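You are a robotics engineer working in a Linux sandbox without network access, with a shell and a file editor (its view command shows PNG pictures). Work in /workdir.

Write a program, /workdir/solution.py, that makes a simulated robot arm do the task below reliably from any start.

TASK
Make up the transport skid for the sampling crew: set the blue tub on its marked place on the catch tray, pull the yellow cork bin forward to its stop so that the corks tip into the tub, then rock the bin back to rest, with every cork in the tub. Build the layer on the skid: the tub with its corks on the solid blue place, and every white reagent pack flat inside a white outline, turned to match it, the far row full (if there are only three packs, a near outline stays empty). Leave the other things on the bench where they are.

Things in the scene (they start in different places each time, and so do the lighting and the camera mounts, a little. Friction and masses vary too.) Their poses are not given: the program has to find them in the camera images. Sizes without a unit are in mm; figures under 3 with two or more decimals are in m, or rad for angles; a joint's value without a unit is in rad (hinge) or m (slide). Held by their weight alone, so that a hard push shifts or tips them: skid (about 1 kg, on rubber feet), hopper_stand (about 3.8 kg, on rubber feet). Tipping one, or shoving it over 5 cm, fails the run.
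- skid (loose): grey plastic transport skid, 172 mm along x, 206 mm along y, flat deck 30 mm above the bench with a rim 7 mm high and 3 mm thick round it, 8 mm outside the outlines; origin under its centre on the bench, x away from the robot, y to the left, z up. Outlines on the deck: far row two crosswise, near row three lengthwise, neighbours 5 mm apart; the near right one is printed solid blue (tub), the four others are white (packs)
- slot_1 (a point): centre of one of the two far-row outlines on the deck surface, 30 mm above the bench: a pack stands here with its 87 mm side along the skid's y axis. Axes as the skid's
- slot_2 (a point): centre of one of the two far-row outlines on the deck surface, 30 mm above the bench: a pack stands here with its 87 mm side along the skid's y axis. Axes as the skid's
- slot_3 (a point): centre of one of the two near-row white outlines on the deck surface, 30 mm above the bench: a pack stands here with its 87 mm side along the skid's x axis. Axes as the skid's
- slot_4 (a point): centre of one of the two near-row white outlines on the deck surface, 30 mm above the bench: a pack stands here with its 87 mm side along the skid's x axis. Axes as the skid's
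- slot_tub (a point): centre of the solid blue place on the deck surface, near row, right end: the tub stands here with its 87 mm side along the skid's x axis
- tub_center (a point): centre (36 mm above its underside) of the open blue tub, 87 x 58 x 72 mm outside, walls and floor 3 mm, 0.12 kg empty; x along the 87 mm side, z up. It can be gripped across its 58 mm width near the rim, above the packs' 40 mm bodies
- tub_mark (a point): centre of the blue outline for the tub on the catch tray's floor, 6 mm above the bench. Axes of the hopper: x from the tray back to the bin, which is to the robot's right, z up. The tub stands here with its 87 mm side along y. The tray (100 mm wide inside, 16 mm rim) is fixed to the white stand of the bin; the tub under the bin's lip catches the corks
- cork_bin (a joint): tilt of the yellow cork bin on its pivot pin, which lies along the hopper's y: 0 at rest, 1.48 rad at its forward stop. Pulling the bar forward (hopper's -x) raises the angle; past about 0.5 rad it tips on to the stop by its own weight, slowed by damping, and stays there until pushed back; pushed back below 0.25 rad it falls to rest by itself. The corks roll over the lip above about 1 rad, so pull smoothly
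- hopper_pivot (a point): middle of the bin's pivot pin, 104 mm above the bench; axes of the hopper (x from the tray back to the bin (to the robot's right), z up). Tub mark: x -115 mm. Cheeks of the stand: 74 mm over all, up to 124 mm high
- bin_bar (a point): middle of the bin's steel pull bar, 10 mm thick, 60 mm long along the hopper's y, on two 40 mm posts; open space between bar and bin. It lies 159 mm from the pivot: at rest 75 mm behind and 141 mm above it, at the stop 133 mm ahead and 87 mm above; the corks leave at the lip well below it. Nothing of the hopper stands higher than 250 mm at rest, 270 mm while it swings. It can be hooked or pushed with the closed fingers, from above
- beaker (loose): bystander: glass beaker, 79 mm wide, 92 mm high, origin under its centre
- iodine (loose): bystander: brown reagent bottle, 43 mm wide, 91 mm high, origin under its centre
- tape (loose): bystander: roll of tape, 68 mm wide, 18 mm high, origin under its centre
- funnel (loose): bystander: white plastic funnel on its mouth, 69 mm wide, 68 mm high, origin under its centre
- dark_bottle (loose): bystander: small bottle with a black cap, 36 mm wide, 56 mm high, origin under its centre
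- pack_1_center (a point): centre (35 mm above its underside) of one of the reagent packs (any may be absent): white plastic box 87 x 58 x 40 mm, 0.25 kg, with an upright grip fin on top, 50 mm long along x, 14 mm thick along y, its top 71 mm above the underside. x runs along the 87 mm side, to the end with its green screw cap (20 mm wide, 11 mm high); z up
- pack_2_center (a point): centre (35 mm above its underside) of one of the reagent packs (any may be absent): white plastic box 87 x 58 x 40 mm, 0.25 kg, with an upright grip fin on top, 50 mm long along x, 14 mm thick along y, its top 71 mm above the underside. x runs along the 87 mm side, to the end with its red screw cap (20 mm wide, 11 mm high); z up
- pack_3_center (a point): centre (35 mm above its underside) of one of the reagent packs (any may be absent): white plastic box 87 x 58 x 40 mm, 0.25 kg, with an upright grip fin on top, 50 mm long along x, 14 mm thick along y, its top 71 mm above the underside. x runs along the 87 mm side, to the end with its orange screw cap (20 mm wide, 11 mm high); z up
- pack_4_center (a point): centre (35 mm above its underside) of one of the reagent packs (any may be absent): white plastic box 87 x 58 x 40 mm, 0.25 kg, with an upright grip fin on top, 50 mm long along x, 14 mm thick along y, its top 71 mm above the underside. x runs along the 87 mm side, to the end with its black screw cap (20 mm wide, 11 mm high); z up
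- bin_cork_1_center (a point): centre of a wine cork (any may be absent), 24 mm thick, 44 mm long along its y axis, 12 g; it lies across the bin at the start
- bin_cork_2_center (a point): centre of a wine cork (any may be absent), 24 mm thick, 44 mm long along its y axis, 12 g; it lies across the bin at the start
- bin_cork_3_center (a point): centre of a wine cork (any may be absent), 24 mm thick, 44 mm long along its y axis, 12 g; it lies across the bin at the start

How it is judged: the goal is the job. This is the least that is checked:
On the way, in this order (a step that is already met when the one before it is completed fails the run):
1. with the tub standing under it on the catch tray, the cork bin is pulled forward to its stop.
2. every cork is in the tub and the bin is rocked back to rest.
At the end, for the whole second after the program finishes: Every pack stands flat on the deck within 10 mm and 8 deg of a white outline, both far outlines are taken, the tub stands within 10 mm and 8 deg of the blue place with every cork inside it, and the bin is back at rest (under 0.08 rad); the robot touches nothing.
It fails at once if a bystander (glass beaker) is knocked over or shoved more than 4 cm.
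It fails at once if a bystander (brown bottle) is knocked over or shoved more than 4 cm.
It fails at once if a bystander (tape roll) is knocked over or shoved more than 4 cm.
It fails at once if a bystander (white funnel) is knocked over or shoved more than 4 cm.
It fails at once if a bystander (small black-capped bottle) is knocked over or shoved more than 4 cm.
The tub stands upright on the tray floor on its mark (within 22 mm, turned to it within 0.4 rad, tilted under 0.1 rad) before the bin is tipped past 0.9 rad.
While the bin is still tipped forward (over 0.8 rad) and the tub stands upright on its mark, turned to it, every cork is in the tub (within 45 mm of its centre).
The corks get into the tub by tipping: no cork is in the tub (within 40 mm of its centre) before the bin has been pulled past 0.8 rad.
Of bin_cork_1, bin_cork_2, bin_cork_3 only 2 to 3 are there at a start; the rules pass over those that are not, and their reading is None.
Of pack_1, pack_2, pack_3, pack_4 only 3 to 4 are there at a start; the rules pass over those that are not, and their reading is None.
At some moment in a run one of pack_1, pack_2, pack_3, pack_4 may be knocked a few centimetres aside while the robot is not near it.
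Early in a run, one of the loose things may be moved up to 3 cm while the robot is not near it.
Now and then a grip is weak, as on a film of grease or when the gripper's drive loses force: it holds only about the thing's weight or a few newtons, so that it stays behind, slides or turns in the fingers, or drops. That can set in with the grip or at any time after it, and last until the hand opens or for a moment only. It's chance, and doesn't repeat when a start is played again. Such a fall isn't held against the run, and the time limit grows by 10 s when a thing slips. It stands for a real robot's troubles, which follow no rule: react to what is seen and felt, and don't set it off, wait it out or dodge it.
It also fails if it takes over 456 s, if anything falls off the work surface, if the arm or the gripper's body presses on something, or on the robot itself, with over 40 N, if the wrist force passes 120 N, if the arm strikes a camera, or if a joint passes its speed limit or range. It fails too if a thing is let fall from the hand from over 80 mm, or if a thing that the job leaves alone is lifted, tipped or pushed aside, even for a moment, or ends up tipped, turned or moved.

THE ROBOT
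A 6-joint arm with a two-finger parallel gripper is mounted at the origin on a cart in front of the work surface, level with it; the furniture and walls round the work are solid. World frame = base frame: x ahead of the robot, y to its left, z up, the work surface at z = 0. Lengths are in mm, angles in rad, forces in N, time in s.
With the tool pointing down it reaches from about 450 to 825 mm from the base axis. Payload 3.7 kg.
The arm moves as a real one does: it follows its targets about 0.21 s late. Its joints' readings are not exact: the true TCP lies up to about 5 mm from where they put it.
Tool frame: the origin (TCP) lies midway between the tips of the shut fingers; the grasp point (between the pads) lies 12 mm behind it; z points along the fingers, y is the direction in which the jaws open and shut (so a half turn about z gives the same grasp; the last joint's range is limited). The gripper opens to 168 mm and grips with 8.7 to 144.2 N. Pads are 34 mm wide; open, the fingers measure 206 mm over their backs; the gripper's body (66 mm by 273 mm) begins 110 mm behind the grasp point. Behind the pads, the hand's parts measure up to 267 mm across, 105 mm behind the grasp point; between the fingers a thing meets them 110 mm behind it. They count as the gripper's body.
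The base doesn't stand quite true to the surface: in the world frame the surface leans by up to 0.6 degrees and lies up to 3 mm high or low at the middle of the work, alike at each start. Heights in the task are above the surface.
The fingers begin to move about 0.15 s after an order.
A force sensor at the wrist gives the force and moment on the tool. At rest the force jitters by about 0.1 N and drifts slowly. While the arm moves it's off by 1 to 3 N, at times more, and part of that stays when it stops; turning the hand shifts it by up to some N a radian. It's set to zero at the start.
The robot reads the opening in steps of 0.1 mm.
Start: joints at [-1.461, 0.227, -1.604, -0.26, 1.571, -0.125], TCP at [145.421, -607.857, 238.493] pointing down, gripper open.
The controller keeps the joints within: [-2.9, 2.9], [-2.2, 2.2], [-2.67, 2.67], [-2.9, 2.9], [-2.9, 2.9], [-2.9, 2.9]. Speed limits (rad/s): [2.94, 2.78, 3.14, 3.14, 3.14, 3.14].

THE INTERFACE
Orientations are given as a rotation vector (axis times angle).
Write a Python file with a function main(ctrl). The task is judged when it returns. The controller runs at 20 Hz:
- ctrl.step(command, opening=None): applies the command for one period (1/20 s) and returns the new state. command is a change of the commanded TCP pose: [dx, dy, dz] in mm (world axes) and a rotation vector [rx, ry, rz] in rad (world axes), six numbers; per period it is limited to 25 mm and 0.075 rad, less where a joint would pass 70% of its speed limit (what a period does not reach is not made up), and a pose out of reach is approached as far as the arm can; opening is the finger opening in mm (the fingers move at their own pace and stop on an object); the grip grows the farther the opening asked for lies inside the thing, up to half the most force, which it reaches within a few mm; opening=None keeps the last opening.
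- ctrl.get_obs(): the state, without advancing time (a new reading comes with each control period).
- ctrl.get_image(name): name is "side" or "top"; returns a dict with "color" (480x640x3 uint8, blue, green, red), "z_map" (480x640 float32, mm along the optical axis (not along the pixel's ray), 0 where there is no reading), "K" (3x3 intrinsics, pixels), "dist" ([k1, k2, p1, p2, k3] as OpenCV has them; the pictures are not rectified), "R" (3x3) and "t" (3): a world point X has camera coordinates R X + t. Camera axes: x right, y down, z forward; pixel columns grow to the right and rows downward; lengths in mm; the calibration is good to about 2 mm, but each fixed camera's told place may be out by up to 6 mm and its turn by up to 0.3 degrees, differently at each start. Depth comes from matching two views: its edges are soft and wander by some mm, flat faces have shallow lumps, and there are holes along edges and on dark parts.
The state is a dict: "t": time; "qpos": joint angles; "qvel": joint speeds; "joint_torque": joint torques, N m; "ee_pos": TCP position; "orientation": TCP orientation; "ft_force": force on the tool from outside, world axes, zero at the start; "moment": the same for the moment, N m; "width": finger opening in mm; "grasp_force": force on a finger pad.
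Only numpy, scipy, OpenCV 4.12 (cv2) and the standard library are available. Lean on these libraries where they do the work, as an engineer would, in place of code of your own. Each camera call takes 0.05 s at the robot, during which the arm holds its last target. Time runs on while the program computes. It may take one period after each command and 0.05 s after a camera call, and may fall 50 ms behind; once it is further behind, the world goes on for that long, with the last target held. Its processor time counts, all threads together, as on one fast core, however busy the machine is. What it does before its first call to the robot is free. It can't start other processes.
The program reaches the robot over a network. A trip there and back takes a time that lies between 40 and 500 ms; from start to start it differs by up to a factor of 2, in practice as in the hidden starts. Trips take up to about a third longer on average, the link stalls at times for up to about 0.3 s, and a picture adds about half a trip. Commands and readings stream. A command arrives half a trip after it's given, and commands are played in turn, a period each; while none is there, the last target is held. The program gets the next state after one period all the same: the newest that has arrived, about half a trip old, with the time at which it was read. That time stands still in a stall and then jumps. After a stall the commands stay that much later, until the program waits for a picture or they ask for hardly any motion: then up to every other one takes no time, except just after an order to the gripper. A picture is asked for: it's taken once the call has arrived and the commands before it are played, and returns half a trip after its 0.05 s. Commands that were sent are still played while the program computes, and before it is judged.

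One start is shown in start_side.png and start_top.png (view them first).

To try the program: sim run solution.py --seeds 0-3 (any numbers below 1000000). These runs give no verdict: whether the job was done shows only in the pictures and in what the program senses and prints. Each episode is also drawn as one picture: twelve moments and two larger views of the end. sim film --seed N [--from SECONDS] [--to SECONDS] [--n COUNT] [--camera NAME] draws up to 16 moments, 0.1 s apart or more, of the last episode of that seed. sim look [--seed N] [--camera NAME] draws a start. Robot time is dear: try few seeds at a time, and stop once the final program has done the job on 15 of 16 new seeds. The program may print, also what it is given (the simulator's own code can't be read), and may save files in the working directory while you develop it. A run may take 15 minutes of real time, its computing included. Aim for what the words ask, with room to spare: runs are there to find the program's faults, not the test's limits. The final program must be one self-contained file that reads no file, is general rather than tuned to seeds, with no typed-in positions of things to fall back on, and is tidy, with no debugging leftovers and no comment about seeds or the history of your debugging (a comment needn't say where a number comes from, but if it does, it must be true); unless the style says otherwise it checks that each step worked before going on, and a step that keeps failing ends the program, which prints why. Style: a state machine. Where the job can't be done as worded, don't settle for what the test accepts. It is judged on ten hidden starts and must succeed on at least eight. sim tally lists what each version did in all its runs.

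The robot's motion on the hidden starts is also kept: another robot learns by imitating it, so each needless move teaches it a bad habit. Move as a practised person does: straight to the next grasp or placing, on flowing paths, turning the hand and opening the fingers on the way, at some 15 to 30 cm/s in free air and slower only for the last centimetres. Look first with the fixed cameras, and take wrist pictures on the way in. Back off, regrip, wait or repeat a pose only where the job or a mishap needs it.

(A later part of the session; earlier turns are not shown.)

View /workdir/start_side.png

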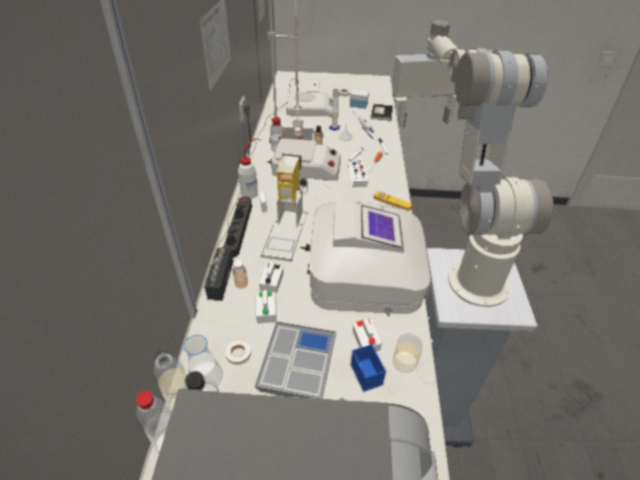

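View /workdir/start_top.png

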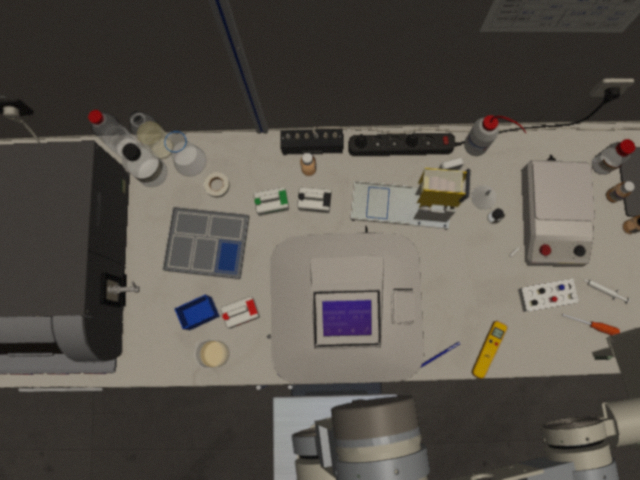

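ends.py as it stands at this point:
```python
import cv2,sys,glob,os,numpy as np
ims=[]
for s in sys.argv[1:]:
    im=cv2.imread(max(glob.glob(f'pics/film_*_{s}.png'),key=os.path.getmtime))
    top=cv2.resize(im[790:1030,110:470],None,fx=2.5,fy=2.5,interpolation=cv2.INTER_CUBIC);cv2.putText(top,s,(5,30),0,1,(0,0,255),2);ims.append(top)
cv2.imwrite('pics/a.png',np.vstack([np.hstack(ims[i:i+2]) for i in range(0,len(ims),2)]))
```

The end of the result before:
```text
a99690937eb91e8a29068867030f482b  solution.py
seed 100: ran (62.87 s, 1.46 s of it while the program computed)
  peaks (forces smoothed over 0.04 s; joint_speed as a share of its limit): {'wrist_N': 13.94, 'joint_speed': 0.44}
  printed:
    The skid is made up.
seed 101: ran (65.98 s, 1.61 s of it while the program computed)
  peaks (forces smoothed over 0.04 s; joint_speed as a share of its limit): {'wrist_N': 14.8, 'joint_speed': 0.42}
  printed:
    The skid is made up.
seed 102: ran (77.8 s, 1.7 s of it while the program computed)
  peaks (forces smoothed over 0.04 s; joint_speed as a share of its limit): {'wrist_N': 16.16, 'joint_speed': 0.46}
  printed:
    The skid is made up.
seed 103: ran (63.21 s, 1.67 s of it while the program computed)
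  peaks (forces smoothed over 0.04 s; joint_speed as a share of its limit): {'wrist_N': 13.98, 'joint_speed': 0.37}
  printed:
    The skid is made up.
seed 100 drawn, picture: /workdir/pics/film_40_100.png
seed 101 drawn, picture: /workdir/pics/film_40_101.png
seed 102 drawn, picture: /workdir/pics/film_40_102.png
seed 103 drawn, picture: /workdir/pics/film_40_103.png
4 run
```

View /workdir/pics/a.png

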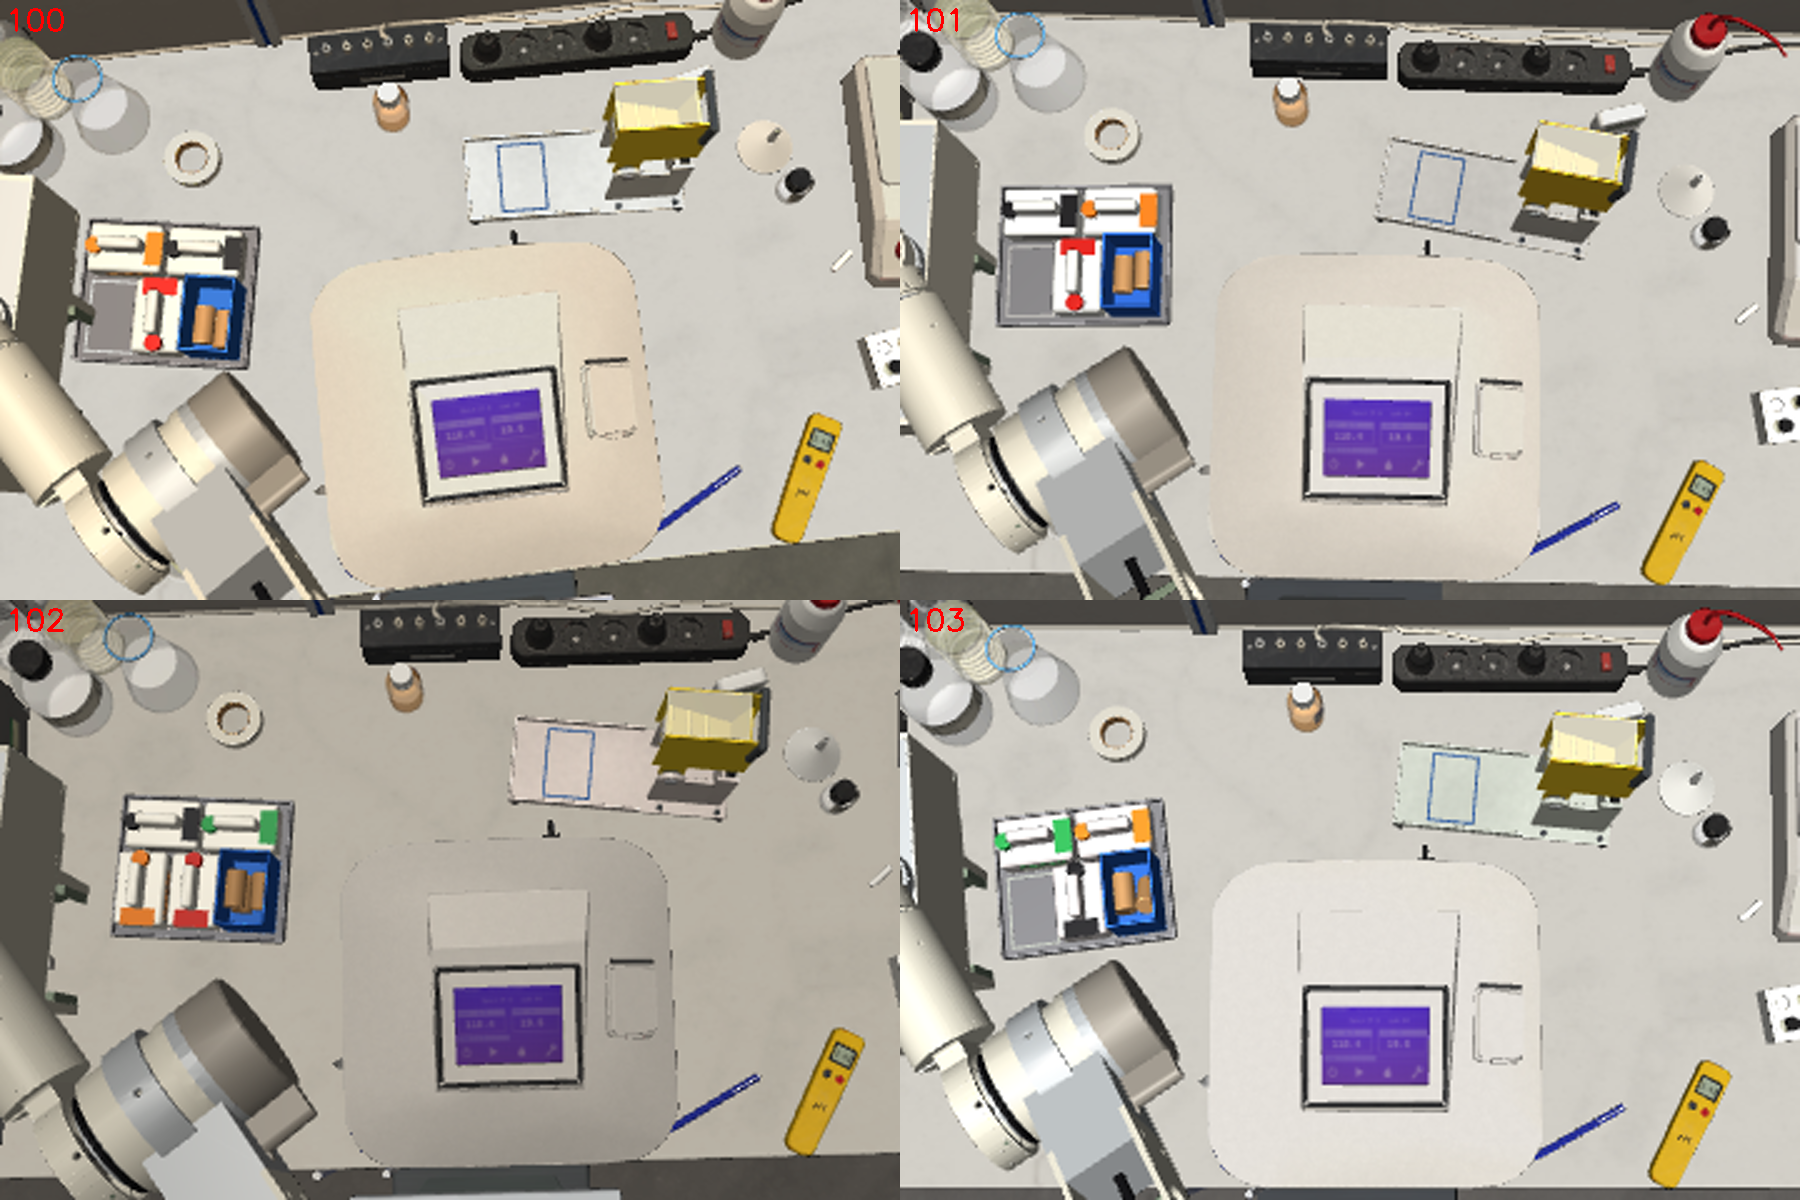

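```bash
cd /workdir && sim run solution.py --seeds 104-107 2>&1 | tee -a final.txt
cat > ends.py <<'E'
import cv2,sys,glob,os,numpy as np
ims=[]
for s in sys.argv[1:]:
    im=cv2.imread(max(glob.glob(f'pics/film_*_{s}.png'),key=os.path.getmtime))
    o=cv2.resize(np.hstack([im[790:1020,130:450],im[820:1050,815:1005]]),None,fx=2,fy=2,interpolation=cv2.INTER_CUBIC);cv2.putText(o,s,(5,30),0,1,(0,0,255),2);ims.append(o)
cv2.imwrite('pics/a.png',np.vstack([np.hstack(ims[i:i+2]) for i in range(0,len(ims),2)]))
E
python3 ends.py $(seq 100 107)
```

View /workdir/pics/a.png

```text
seed 104: ran (69.8 s, 1.74 s of it while the program computed)
  peaks (forces smoothed over 0.04 s; joint_speed as a share of its limit): {'wrist_N': 31.08, 'joint_speed': 0.42}
  printed:
    Trouble with taking the red pack to the skid: it slipped from the fingers.
    The skid is made up.
seed 105: ran (72.53 s, 1.96 s of it while the program computed)
  peaks (forces smoothed over 0.04 s; joint_speed as a share of its limit): {'wrist_N': 14.04, 'joint_speed': 0.47}
  printed:
    The skid is made up.
seed 106: ran (73.68 s, 2.29 s of it while the program computed)
  peaks (forces smoothed over 0.04 s; joint_speed as a share of its limit): {'wrist_N': 14.41, 'joint_speed': 0.47}
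  printed:
    The skid is made up.
seed 107: ran (70.93 s, 2.01 s of it while the program computed)
  peaks (forces smoothed over 0.04 s; joint_speed as a share of its limit): {'wrist_N': 16.76, 'joint_speed': 0.45}
  printed:
    The skid is made up.
seed 104 drawn, picture: /workdir/pics/film_44_104.png
seed 105 drawn, picture: /workdir/pics/film_44_105.png
seed 106 drawn, picture: /workdir/pics/film_44_106.png
seed 107 drawn, picture: /workdir/pics/film_44_107.png
4 run
```

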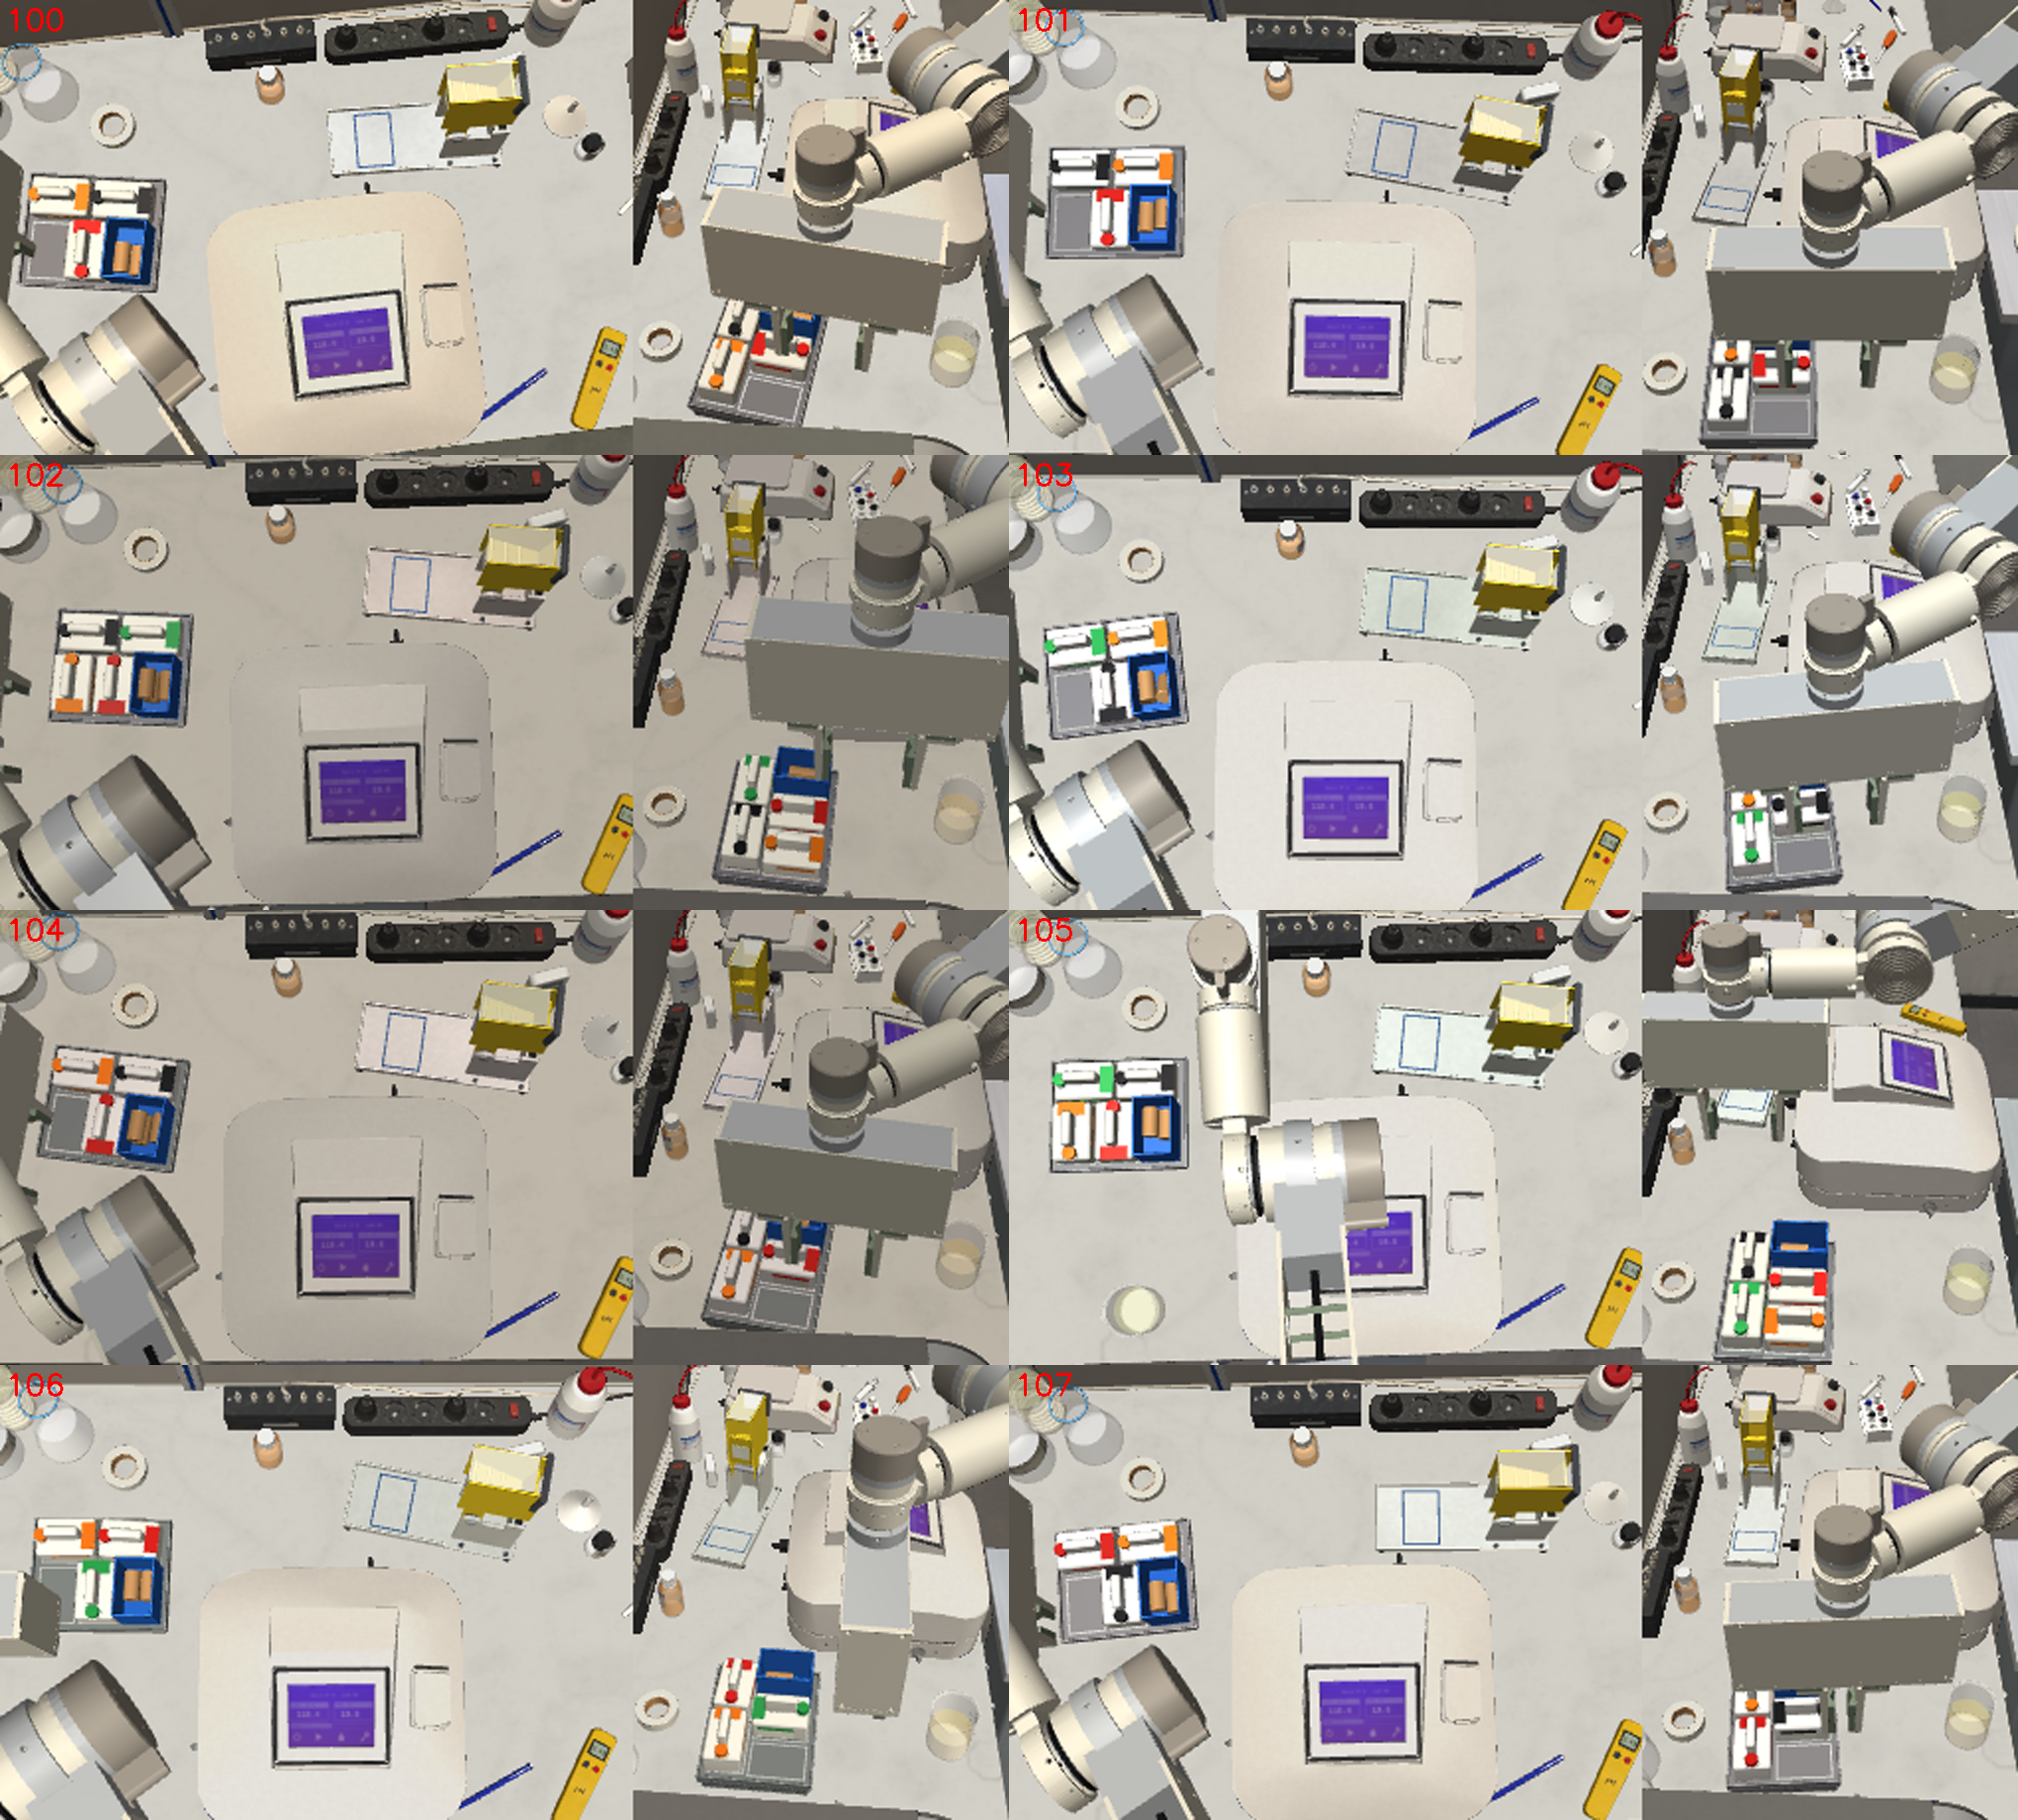

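```bash
cd /workdir && sim run solution.py --seeds 108-111 2>&1 | tee -a final.txt
```

```text
seed 108: ran (74.85 s, 2.02 s of it while the program computed)
  peaks (forces smoothed over 0.04 s; joint_speed as a share of its limit): {'wrist_N': 19.28, 'joint_speed': 0.41}
  printed:
    The skid is made up.
seed 109: ran (75.43 s, 2.27 s of it while the program computed)
  peaks (forces smoothed over 0.04 s; joint_speed as a share of its limit): {'wrist_N': 34.18, 'joint_speed': 0.39}
  printed:
    The skid is made up.
seed 110: ran (70.21 s, 1.96 s of it while the program computed)
  peaks (forces smoothed over 0.04 s; joint_speed as a share of its limit): {'wrist_N': 14.51, 'joint_speed': 0.48}
  printed:
    The skid is made up.
seed 111: ran (84.2 s, 2.7 s of it while the program computed)
  peaks (forces smoothed over 0.04 s; joint_speed as a share of its limit): {'wrist_N': 15.38, 'joint_speed': 0.46}
  printed:
    Trouble with taking the red pack to the skid: it slipped from the fingers.
    Trouble with taking the green pack to the skid: it slipped from the fingers.
    The skid is made up.
seed 108 drawn, picture: /workdir/pics/film_48_108.png
seed 109 drawn, picture: /workdir/pics/film_48_109.png
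seed 110 drawn, picture: /workdir/pics/film_48_110.png
seed 111 drawn, picture: /workdir/pics/film_48_111.png
4 run
```

```bash
cd /workdir && sim run solution.py --seeds 112-115 2>&1 | tee -a final.txt; python3 ends.py $(seq 108 115); sim tally; md5sum solution.py
```

View /workdir/pics/a.png

```text
seed 112: ran (75.03 s, 2.72 s of it while the program computed)
  peaks (forces smoothed over 0.04 s; joint_speed as a share of its limit): {'wrist_N': 13.04, 'joint_speed': 0.41}
  printed:
    The skid is made up.
seed 113: ran (85.68 s, 2.43 s of it while the program computed)
  peaks (forces smoothed over 0.04 s; joint_speed as a share of its limit): {'wrist_N': 14.48, 'joint_speed': 0.38}
  printed:
    The skid is made up.
seed 114: ran (84.13 s, 2.67 s of it while the program computed)
  peaks (forces smoothed over 0.04 s; joint_speed as a share of its limit): {'wrist_N': 11.62, 'joint_speed': 0.4}
  printed:
    Trouble with taking the green pack to the skid: it slipped from the fingers.
    The skid is made up.
seed 115: ran (68.49 s, 1.79 s of it while the program computed)
  peaks (forces smoothed over 0.04 s; joint_speed as a share of its limit): {'wrist_N': 12.93, 'joint_speed': 0.37}
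  printed:
    Trouble with taking the orange pack to the skid: it slipped from the fingers.
    The skid is made up.
seed 112 drawn, picture: /workdir/pics/film_52_112.png
seed 113 drawn, picture: /workdir/pics/film_52_113.png
seed 114 drawn, picture: /workdir/pics/film_52_114.png
seed 115 drawn, picture: /workdir/pics/film_52_115.png
4 run
versions 1-3: 10 runs
version 4, devrun.py: 4 runs, on seeds 0-3; peak wrist force 122 N, highest fall 127 mm, largest shift of a thing to be left alone 0 mm
version 5, devrun.py: 4 runs, on seeds 0-3; peak wrist force 41 N, highest fall 130 mm, largest shift of a thing to be left alone 0 mm
version 6, devrun.py: 4 runs, on seeds 4-7; peak wrist force 40 N, highest fall 120 mm, largest shift of a thing to be left alone 0 mm
version 7, devrun.py: 2 runs, on seeds 4,6; peak wrist force 49 N, highest fall 110 mm, largest shift of a thing to be left alone 0 mm
version 8, devrun.py: 4 runs, on seeds 8-11; peak wrist force 26 N, highest fall 126 mm, largest shift of a thing to be left alone 0 mm
version 9, devrun.py: 2 runs, on seeds 10-11; peak wrist force 130 N, highest fall 42 mm, largest shift of a thing to be left alone 0 mm
version 10, devrun.py: 2 runs, on seeds 10-11; peak wrist force 25 N, highest fall 94 mm, largest shift of a thing to be left alone 0 mm
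version 11, devrun.py: 1 runs, on seeds 4; peak wrist force 40 N, highest fall 102 mm, largest shift of a thing to be left alone 0 mm
version 12, devrun.py: 1 runs, on seeds 11; peak wrist force 8 N, highest fall 0 mm, largest shift of a thing to be left alone 0 mm
version 13, devrun.py: 1 runs, on seeds 7; peak wrist force 15 N, highest fall 106 mm, largest shift of a thing to be left alone 0 mm
version 14, devrun.py: 1 runs, on seeds 7; peak wrist force 36 N, highest fall 124 mm, largest shift of a thing to be left alone 0 mm
version 15, solution.py as it stands: 16 runs, on seeds 100-115; peak wrist force 34 N, highest fall 117 mm, largest shift of a thing to be left alone 0 mm
a99690937eb91e8a29068867030f482b  solution.py
```

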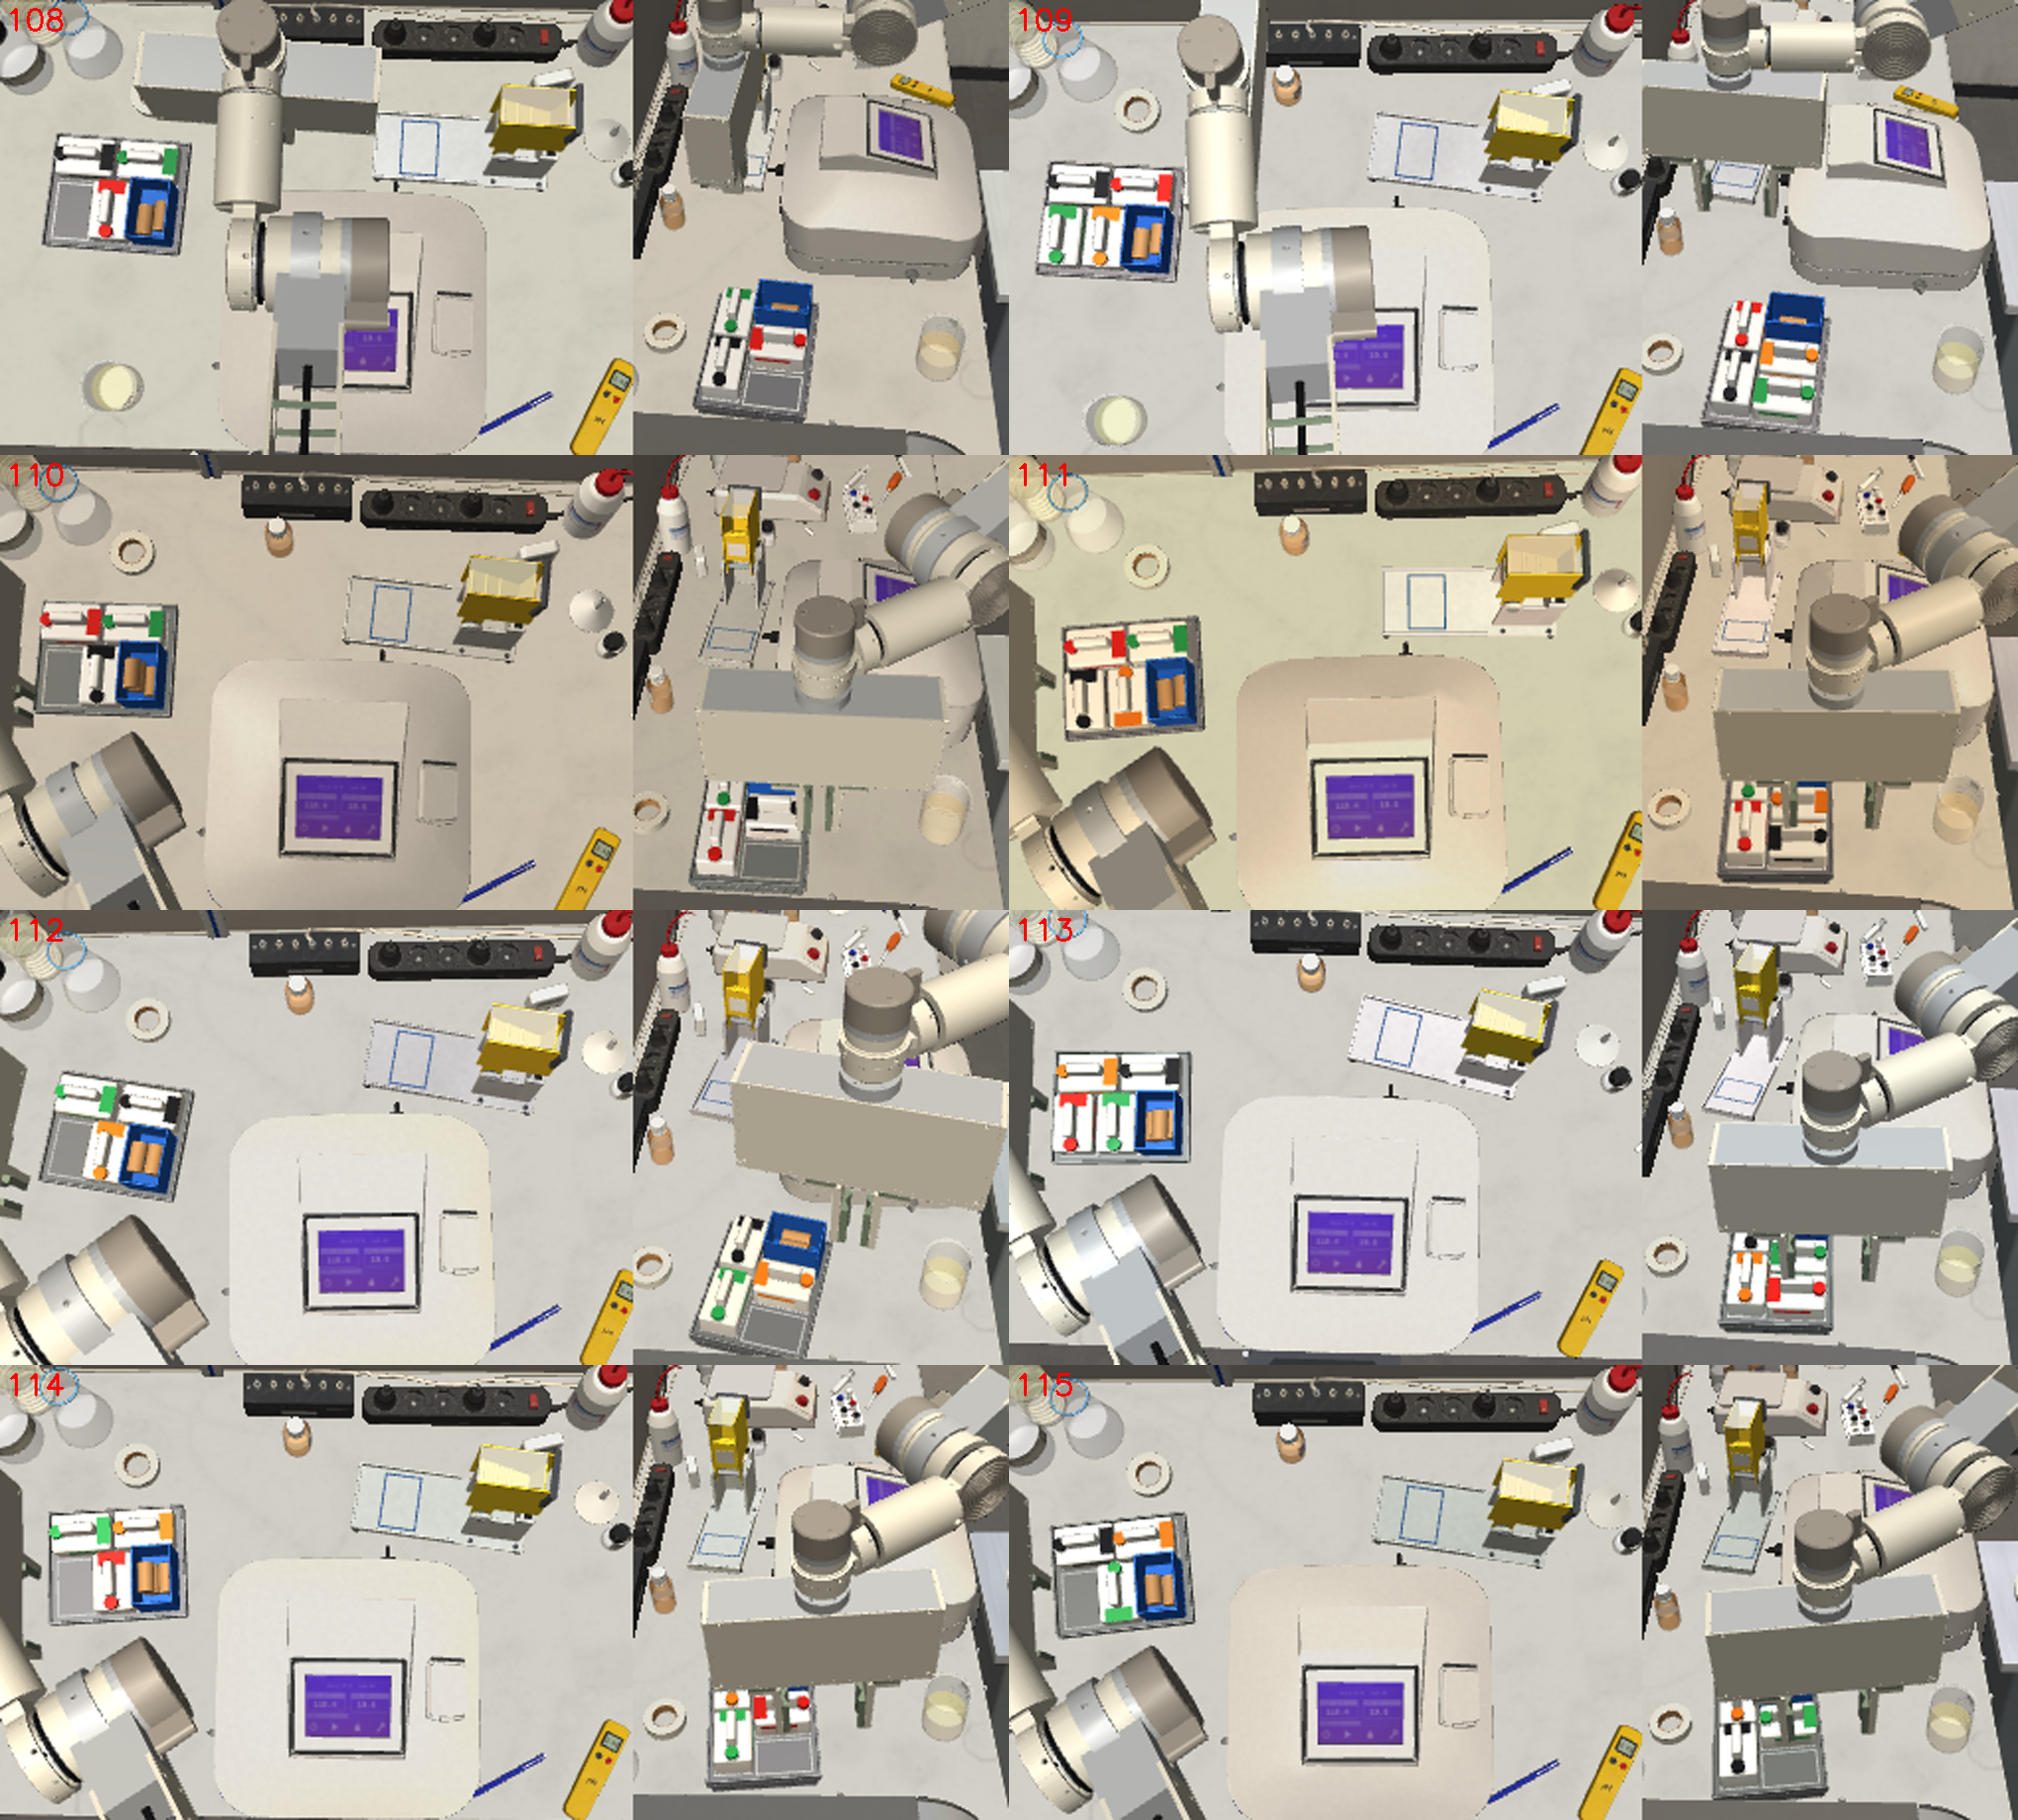

